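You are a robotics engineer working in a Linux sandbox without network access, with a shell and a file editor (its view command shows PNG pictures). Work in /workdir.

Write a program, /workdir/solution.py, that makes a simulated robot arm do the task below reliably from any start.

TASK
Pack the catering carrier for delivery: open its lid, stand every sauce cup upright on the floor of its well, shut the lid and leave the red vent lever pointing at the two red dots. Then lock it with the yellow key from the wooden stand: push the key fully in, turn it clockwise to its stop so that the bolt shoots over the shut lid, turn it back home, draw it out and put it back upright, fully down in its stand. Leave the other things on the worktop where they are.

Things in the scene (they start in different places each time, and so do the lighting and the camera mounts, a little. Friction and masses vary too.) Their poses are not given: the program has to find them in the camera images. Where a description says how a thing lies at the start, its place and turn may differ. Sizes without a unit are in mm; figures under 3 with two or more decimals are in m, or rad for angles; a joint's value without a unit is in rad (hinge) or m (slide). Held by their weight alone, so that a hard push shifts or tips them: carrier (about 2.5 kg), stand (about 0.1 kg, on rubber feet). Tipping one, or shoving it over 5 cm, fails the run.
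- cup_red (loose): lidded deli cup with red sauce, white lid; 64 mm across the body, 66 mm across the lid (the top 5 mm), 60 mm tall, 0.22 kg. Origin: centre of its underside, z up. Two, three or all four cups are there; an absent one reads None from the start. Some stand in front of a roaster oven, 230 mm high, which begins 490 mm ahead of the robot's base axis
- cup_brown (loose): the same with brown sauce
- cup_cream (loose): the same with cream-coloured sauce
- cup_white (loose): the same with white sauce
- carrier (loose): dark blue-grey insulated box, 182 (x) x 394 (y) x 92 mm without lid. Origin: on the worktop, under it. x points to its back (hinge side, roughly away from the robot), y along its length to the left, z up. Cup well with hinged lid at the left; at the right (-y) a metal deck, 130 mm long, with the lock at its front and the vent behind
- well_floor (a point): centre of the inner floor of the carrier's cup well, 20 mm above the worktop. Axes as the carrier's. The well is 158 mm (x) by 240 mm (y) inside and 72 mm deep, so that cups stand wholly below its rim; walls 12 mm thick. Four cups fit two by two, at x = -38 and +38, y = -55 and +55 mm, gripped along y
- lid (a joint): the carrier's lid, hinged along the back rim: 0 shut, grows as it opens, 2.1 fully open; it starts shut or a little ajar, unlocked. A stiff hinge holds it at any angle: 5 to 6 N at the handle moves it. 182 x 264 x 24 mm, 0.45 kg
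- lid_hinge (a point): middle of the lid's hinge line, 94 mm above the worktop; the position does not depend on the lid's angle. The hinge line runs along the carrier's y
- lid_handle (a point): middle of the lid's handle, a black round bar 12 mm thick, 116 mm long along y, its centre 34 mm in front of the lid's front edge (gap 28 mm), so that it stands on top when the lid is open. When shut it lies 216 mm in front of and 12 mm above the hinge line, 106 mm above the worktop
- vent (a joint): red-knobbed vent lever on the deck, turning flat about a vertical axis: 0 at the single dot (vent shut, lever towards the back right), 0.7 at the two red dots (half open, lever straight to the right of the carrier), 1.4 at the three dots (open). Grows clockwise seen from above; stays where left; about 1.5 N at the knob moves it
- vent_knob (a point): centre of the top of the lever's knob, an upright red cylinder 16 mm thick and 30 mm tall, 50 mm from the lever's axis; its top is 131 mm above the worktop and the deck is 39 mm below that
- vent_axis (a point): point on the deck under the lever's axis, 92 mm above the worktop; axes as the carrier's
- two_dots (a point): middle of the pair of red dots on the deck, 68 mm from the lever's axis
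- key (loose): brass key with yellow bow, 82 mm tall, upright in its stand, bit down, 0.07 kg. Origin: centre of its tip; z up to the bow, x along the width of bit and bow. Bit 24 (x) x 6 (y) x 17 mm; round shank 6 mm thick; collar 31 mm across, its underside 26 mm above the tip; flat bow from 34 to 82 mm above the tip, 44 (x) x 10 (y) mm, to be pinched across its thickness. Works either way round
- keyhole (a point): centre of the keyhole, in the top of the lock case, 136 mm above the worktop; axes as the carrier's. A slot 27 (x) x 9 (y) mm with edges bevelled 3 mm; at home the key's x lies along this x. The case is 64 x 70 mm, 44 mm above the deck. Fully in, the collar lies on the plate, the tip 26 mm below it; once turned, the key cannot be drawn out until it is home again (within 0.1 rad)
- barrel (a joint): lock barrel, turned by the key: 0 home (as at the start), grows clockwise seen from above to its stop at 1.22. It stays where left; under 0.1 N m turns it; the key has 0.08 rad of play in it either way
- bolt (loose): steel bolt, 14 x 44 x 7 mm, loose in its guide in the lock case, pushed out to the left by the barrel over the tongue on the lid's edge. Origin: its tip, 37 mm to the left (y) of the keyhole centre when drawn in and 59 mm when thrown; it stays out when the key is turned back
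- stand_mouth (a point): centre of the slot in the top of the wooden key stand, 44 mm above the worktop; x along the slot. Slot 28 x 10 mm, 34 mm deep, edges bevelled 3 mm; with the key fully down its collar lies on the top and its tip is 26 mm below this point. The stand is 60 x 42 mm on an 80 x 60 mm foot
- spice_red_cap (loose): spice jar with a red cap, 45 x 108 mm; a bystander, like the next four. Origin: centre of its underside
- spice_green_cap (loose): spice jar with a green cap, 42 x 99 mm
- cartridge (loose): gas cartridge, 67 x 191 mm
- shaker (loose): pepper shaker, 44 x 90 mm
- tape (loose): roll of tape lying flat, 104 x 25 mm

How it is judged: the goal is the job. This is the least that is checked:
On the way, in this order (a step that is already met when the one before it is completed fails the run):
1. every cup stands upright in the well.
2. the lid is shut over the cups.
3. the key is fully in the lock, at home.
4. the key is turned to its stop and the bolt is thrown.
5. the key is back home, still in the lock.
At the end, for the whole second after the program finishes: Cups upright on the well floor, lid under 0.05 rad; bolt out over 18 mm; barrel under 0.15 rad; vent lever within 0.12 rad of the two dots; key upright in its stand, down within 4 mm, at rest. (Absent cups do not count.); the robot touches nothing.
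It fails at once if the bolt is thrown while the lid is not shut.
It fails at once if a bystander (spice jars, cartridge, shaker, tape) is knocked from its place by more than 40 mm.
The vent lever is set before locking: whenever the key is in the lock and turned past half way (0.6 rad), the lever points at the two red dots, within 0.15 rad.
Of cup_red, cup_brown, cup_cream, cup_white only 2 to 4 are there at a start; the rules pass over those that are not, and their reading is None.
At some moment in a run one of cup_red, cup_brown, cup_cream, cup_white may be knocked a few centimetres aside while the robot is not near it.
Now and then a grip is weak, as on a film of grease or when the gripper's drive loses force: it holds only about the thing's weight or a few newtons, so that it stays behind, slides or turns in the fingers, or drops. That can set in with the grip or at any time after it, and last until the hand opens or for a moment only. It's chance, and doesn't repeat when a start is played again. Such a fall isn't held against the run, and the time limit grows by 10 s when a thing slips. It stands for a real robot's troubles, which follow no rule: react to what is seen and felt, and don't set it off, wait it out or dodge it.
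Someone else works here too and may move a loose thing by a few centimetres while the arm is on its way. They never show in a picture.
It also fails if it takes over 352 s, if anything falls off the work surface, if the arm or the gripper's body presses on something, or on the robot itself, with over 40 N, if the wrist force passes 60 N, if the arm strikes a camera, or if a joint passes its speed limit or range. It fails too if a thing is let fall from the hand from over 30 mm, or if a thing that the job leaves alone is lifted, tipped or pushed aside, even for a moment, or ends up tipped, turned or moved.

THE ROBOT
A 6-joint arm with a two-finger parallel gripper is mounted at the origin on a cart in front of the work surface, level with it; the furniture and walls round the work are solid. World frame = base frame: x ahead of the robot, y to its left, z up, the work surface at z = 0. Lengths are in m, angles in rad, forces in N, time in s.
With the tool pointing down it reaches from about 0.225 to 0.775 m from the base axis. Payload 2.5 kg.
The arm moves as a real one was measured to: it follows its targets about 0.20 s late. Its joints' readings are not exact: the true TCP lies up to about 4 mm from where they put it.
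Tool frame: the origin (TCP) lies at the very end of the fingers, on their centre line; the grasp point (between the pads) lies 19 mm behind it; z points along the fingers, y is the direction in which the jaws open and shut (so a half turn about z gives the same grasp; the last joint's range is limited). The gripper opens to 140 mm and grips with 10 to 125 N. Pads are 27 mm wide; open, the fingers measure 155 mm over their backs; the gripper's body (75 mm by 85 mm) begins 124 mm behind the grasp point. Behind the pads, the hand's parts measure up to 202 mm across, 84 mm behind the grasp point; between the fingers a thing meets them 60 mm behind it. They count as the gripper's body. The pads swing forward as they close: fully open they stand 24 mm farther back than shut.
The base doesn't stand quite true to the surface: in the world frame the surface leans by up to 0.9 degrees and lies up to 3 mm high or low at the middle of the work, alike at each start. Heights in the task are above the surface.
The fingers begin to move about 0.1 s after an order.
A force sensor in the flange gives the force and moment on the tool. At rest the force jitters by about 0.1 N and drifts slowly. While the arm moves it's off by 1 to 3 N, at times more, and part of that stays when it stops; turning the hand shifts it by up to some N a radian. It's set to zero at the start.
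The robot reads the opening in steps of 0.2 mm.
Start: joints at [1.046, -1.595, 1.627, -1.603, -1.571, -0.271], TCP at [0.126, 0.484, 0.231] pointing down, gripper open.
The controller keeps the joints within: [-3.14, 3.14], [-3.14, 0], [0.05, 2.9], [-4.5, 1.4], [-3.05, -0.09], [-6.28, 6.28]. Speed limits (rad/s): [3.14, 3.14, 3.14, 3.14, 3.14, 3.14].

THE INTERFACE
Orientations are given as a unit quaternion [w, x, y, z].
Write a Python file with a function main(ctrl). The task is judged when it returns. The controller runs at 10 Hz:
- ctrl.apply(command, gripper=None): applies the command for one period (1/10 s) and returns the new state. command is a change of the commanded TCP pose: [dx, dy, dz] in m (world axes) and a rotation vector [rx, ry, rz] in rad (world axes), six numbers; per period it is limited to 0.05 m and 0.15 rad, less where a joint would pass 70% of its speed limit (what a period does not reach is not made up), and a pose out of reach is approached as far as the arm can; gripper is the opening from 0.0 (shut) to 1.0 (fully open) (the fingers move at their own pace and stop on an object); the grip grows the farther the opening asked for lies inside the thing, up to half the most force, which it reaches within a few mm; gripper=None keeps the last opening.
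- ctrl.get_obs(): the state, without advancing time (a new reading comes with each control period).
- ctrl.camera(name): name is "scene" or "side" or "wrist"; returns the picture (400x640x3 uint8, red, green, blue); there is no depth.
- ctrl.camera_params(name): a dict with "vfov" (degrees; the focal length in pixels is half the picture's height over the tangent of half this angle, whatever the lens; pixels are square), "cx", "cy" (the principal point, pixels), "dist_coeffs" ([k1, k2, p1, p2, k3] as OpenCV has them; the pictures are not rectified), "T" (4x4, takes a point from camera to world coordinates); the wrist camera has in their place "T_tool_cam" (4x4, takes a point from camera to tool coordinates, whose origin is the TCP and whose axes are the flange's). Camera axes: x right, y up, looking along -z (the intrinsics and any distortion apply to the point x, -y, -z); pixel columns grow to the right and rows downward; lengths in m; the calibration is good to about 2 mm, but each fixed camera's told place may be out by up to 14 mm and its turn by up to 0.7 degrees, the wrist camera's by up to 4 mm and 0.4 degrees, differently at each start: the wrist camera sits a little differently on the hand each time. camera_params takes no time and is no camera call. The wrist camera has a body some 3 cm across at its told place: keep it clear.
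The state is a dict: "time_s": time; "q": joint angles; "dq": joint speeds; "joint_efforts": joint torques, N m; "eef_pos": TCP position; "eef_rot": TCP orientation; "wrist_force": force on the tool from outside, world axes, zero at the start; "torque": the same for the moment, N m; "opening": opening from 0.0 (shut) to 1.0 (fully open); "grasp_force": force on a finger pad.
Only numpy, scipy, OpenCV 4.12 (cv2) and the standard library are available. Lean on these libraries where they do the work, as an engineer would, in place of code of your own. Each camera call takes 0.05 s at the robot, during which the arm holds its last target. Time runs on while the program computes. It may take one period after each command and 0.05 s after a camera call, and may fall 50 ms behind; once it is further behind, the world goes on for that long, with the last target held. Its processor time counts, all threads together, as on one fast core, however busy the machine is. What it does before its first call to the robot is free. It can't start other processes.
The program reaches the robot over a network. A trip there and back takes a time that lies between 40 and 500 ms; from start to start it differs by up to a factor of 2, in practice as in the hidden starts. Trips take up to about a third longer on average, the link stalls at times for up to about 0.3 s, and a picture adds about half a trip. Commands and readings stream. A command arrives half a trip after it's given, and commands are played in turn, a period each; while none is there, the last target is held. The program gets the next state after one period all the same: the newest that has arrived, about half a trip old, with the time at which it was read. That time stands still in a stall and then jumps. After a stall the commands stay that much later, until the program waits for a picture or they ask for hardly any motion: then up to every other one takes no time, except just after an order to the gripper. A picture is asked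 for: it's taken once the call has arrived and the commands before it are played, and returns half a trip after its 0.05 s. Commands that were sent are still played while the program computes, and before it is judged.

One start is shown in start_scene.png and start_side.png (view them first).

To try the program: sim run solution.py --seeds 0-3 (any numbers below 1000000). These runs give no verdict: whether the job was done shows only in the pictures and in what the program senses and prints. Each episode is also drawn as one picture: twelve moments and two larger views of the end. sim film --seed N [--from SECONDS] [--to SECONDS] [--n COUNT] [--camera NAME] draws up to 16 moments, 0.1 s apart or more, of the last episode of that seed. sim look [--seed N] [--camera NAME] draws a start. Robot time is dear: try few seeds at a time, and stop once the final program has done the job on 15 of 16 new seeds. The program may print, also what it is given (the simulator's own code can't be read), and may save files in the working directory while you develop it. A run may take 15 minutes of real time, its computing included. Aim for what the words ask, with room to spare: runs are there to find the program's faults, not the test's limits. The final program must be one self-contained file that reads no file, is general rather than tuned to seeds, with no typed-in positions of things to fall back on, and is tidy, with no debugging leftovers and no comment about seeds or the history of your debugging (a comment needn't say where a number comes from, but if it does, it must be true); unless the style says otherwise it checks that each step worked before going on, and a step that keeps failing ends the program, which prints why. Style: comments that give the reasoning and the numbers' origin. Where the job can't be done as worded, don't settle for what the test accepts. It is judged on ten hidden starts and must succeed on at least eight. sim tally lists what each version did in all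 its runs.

View /workdir/start_scene.png

View /workdir/start_side.png

```bash
cd /workdir; ls -la; sim --help; sim run --help; sim look --help; sim film --help; nproc; python3 -V
```

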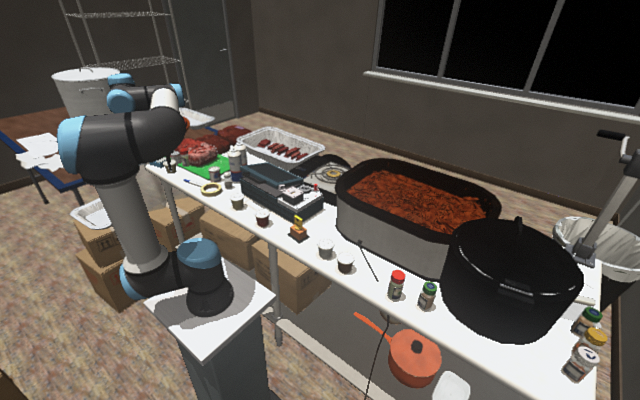

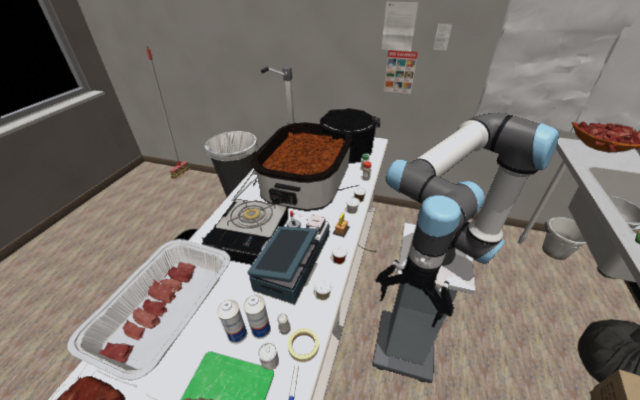

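```text
total 744
drwxr-xr-x  3 agent agent   4096 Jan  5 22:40 .
drwxr-xr-x 23 root  root    4096 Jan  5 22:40 ..
drwxr-xr-x  2 agent agent   4096 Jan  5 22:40 pics
-rw-r--r--  1 agent agent 411648 Jan  1  1970 start_scene.png
-rw-r--r--  1 agent agent 333184 Jan  1  1970 start_side.png
usage: sim [-h] {run,look,film,tally} ...

positional arguments:
  {run,look,film,tally}

options:
  -h, --help            show this help message and exit
usage: sim run [-h] [--seeds SEEDS] [--film] program

positional arguments:
  program

options:
  -h, --help     show this help message and exit
  --seeds SEEDS
  --film
usage: sim look [-h] [--seed SEED] [--camera CAMERA]

options:
  -h, --help       show this help message and exit
  --seed SEED
  --camera CAMERA
usage: sim film [-h] [--seed SEED] [--from START] [--to STOP] [--n N]
                [--camera CAMERA]

options:
  -h, --help       show this help message and exit
  --seed SEED
  --from START
  --to STOP
  --n N
  --camera CAMERA
4
Python 3.13.15
```

```bash
cd /workdir; sim look --seed 1 --camera wrist; sim look --seed 1 --camera side; sim look --seed 2; sim look --seed 3 --camera side; ls pics; sim tally
mkdir -p dev data; cat > dev/p0.py <<'E'
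import numpy as np, cv2, time
def main(ctrl):
    np.set_printoptions(precision=4,suppress=True,linewidth=150)
    for n in ['scene','side','wrist']:
        print(n, ctrl.camera_params(n))
    print(ctrl.get_obs())
    for n in ['scene','side','wrist']:
        im=ctrl.camera(n); print(ctrl.get_obs()['time_s'])
        cv2.imwrite('/workdir/data/p0_%s.png'%n, im[...,::-1])
E
sim run dev/p0.py --seeds 0; ls data pics
```

```text
picture: /workdir/pics/look_1.png
picture: /workdir/pics/look_2.png
picture: /workdir/pics/look_3.png
picture: /workdir/pics/look_4.png
look_1.png
look_2.png
look_3.png
look_4.png
no runs yet
seed 0: ran (2.05 s)
  peaks (forces smoothed over 0.04 s; joint_speed as a share of its limit): {'wrist_N': 0.02, 'joint_speed': 0.0}
  printed:
    scene {'vfov': 64.20247051515757, 'cx': 316.2048330974326, 'cy': 199.2669761962722, 'dist_coeffs': array([0.0168, 0.    , 0.    , 0.    , 0.    ]), 'T': array([[ 0.5943,  0.4646, -0.6565, -0.3768],
           [-0.804 ,  0.3221, -0.4999, -0.7123],
           [-0.0208,  0.8249,  0.5649,  0.8762],
           [ 0.    ,  0.    ,  0.    ,  1.    ]])}
    side {'vfov': 67.36898135718721, 'cx': 321.21030236200545, 'cy': 203.32162143911947, 'dist_coeffs': array([-0.0279,  0.    ,  0.    ,  0.    ,  0.    ]), 'T': array([[-0.954 ,  0.1764, -0.2424,  0.1687],
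           [-0.2995, -0.5957,  0.7453,  0.9983],
           [-0.0129,  0.7836,  0.6211,  0.9713],
           [ 0.    ,  0.    ,  0.    ,  1.    ]])}
    wrist {'vfov': 54.69701577762169, 'cx': 323.914719076181, 'cy': 198.50692480544697, 'dist_coeffs': array([-0.078,  0.   ,  0.   ,  0.   ,  0.   ]), 'T_tool_cam': array([[-0.001 ,  0.9739,  0.2271,  0.0764],
           [ 1.    ,  0.0009,  0.0003, -0.015 ],
           [ 0.    ,  0.2271, -0.9739, -0.2237],
           [ 0.    ,  0.    ,  0.    ,  1.    ]])}
    {'time_s': 0.0, 'q': array([ 1.0457, -1.5945,  1.6272, -1.6035, -1.5708, -0.2714]), 'dq': array([ 0.0003, -0.0001, -0.0005,  0.0001, -0.0005,  0.0003]), 'joint_efforts': array([  0.2431, -22.6407, -23.7017,  -2.636 ,   0.0162,   0.0017]), 'eef_pos': array([0.1255, 0.484 , 0.2312]), 'eef_rot': array([ 0.    ,  0.7909,  0.6119, -0.    ]), 'wrist_force': array([0., 0., 0.]), 'torque': array([-0.    , -0.0007,  0.0004]), 'grasp_force': 0.0, 'opening': 1.0006857142857142}
    0.1833
    0.4167
    0.6833
1 run
data:
p0_scene.png
p0_side.png
p0_wrist.png

pics:
look_1.png
look_2.png
look_3.png
look_4.png
```

```bash
cd /workdir; python3 -c "
import cv2,numpy as np
ims=[cv2.imread('pics/look_%d.png'%i) for i in (1,2,3,4)]
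print([i.shape for i in ims])
cv2.imwrite('data/m.png',np.vstack([np.hstack(ims[:2]),np.hstack(ims[2:])]))
a=cv2.imread('start_scene.png')[120:320,130:450];b=cv2.imread('start_side.png')[140:390,180:420]
cv2.imwrite('data/a.png',cv2.resize(a,None,fx=4,fy=4,interpolation=cv2.INTER_CUBIC))
cv2.imwrite('data/b.png',cv2.resize(b,None,fx=4,fy=4,interpolation=cv2.INTER_CUBIC))
"; pip list 2>/dev/null
```

View /workdir/data/m.png

View /workdir/data/a.png

View /workdir/data/b.png

```text
[(400, 640, 3), (400, 640, 3), (400, 640, 3), (400, 640, 3)]
```

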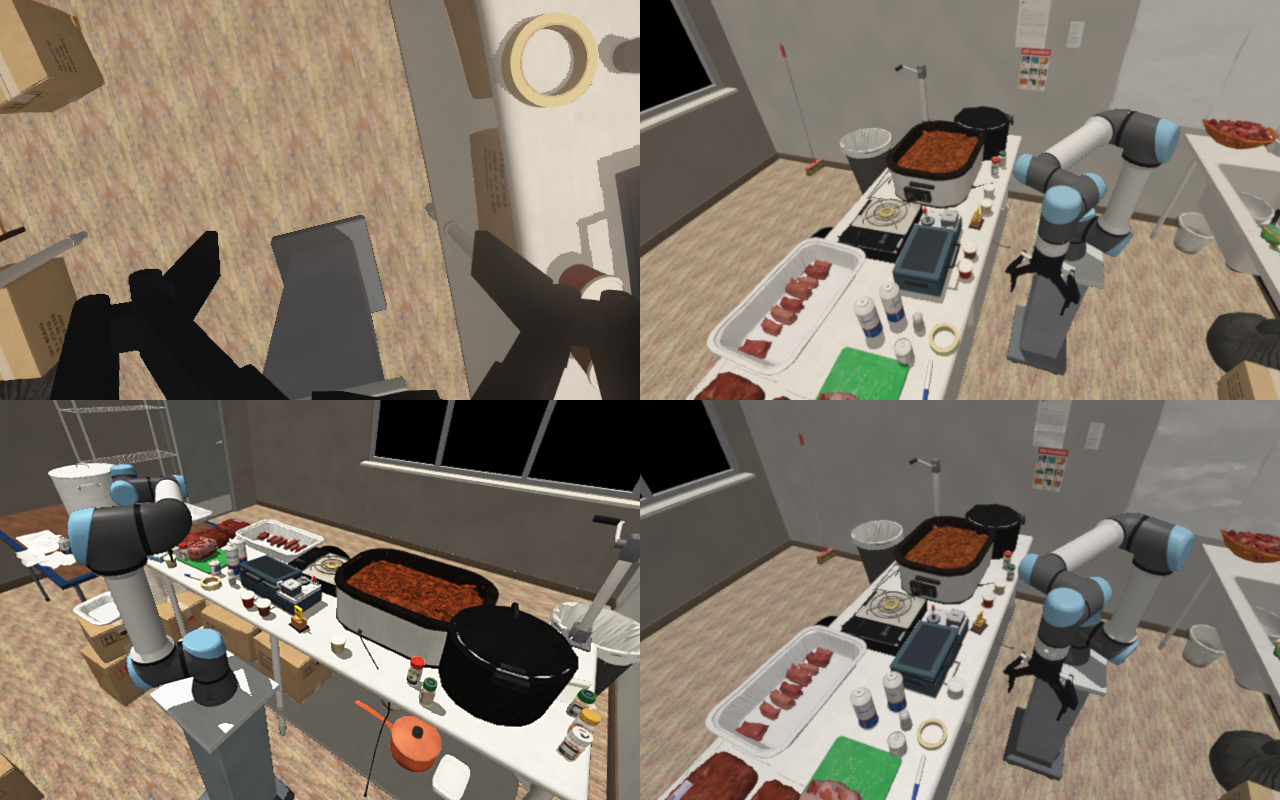

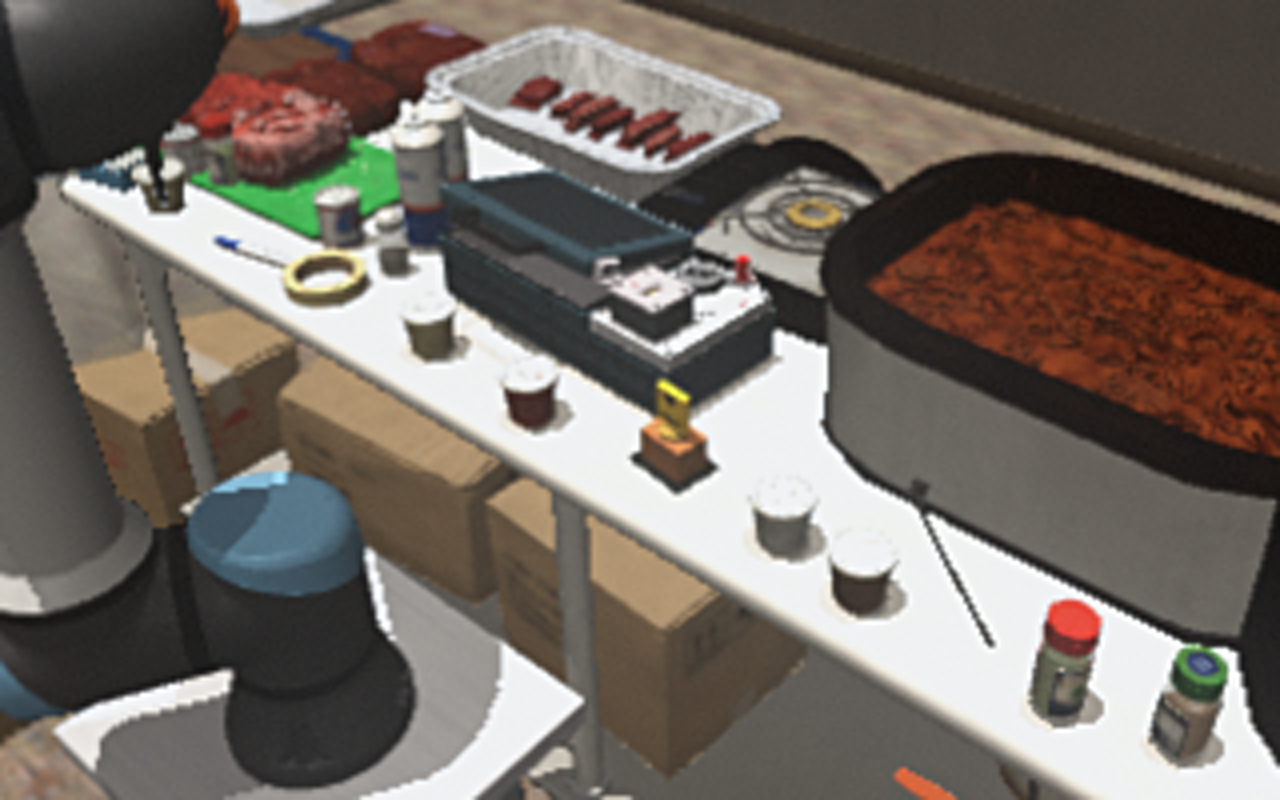

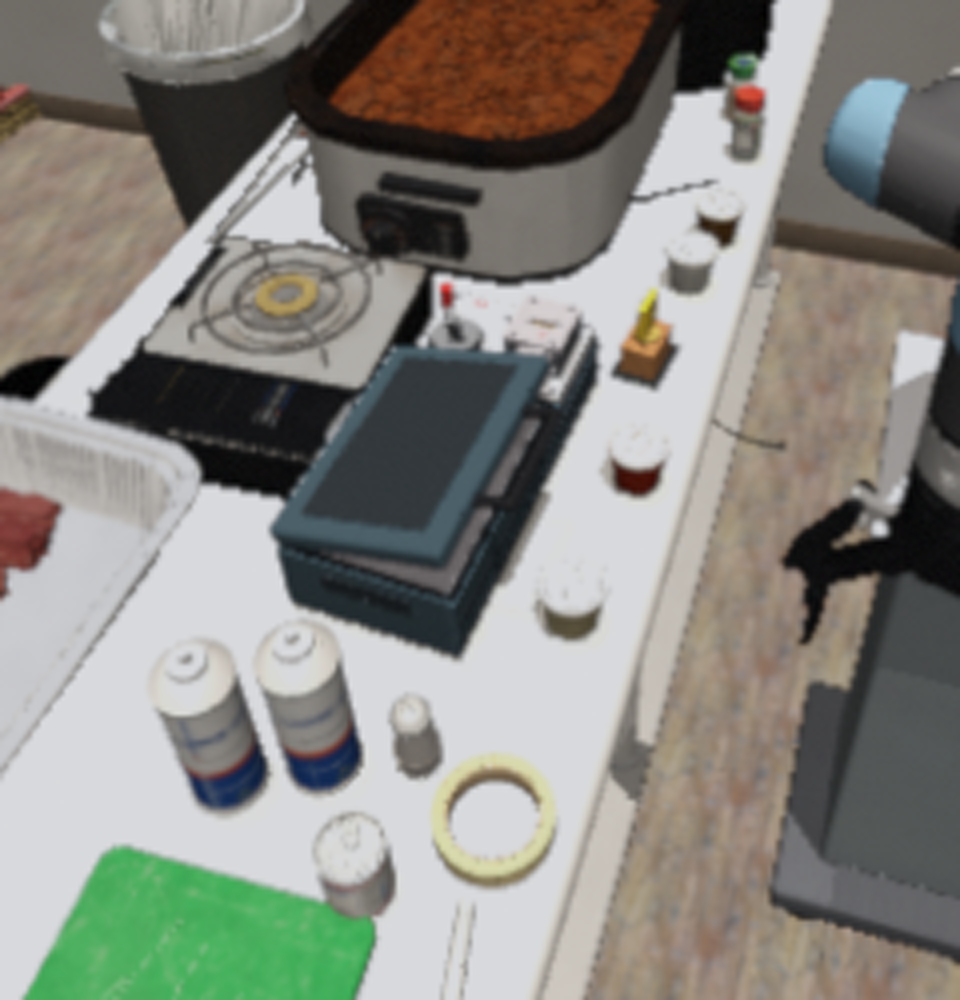

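```bash
cd /workdir; cat > dev/t0.py <<'E'
import numpy as np, cv2
P={'scene':(64.2,316.2,199.27,0.0168,[[ 0.5943,  0.4646, -0.6565, -0.3768],[-0.804 ,  0.3221, -0.4999, -0.7123],[-0.0208,  0.8249,  0.5649,  0.8762]]),
'side':(67.369,321.2,203.3,-0.0279,[[-0.954 ,  0.1764, -0.2424,  0.1687],[-0.2995, -0.5957,  0.7453,  0.9983],[-0.0129,  0.7836,  0.6211,  0.9713]])}
out=[]
for n,(vf,cx,cy,k,T) in P.items():
    T=np.array(T);f=200/np.tan(np.radians(vf/2))
    X,Y=np.meshgrid(np.arange(0.85,0.2,-.00125),np.arange(0.8,-0.7,-.00125),indexing='ij')
    p=(np.stack([X,Y,0*X],-1)-T[:,3])@T[:,:3]
    x=p[...,0]/-p[...,2];y=p[...,1]/p[...,2];s=1+k*(x*x+y*y)
    im=cv2.remap(cv2.imread('data/p0_%s.png'%n),(cx+f*x*s).astype('f'),(cy+f*y*s).astype('f'),cv2.INTER_CUBIC)
    for xx in np.arange(.3,.85,.1):
        r=int((.85-xx)/.00125);cv2.line(im,(0,r),(1200,r),(0,255,0));cv2.putText(im,'%.1f'%xx,(0,r),0,.5,(0,0,255))
    for yy in np.arange(-.6,.8,.1):
        c=int((.8-yy)/.00125);cv2.line(im,(c,0),(c,600),(0,255,0));cv2.putText(im,'%.1f'%yy,(c,12),0,.5,(0,0,255))
    out.append(im)
cv2.imwrite('data/m.png',np.vstack(out))
E
python3 dev/t0.py
```

View /workdir/data/m.png

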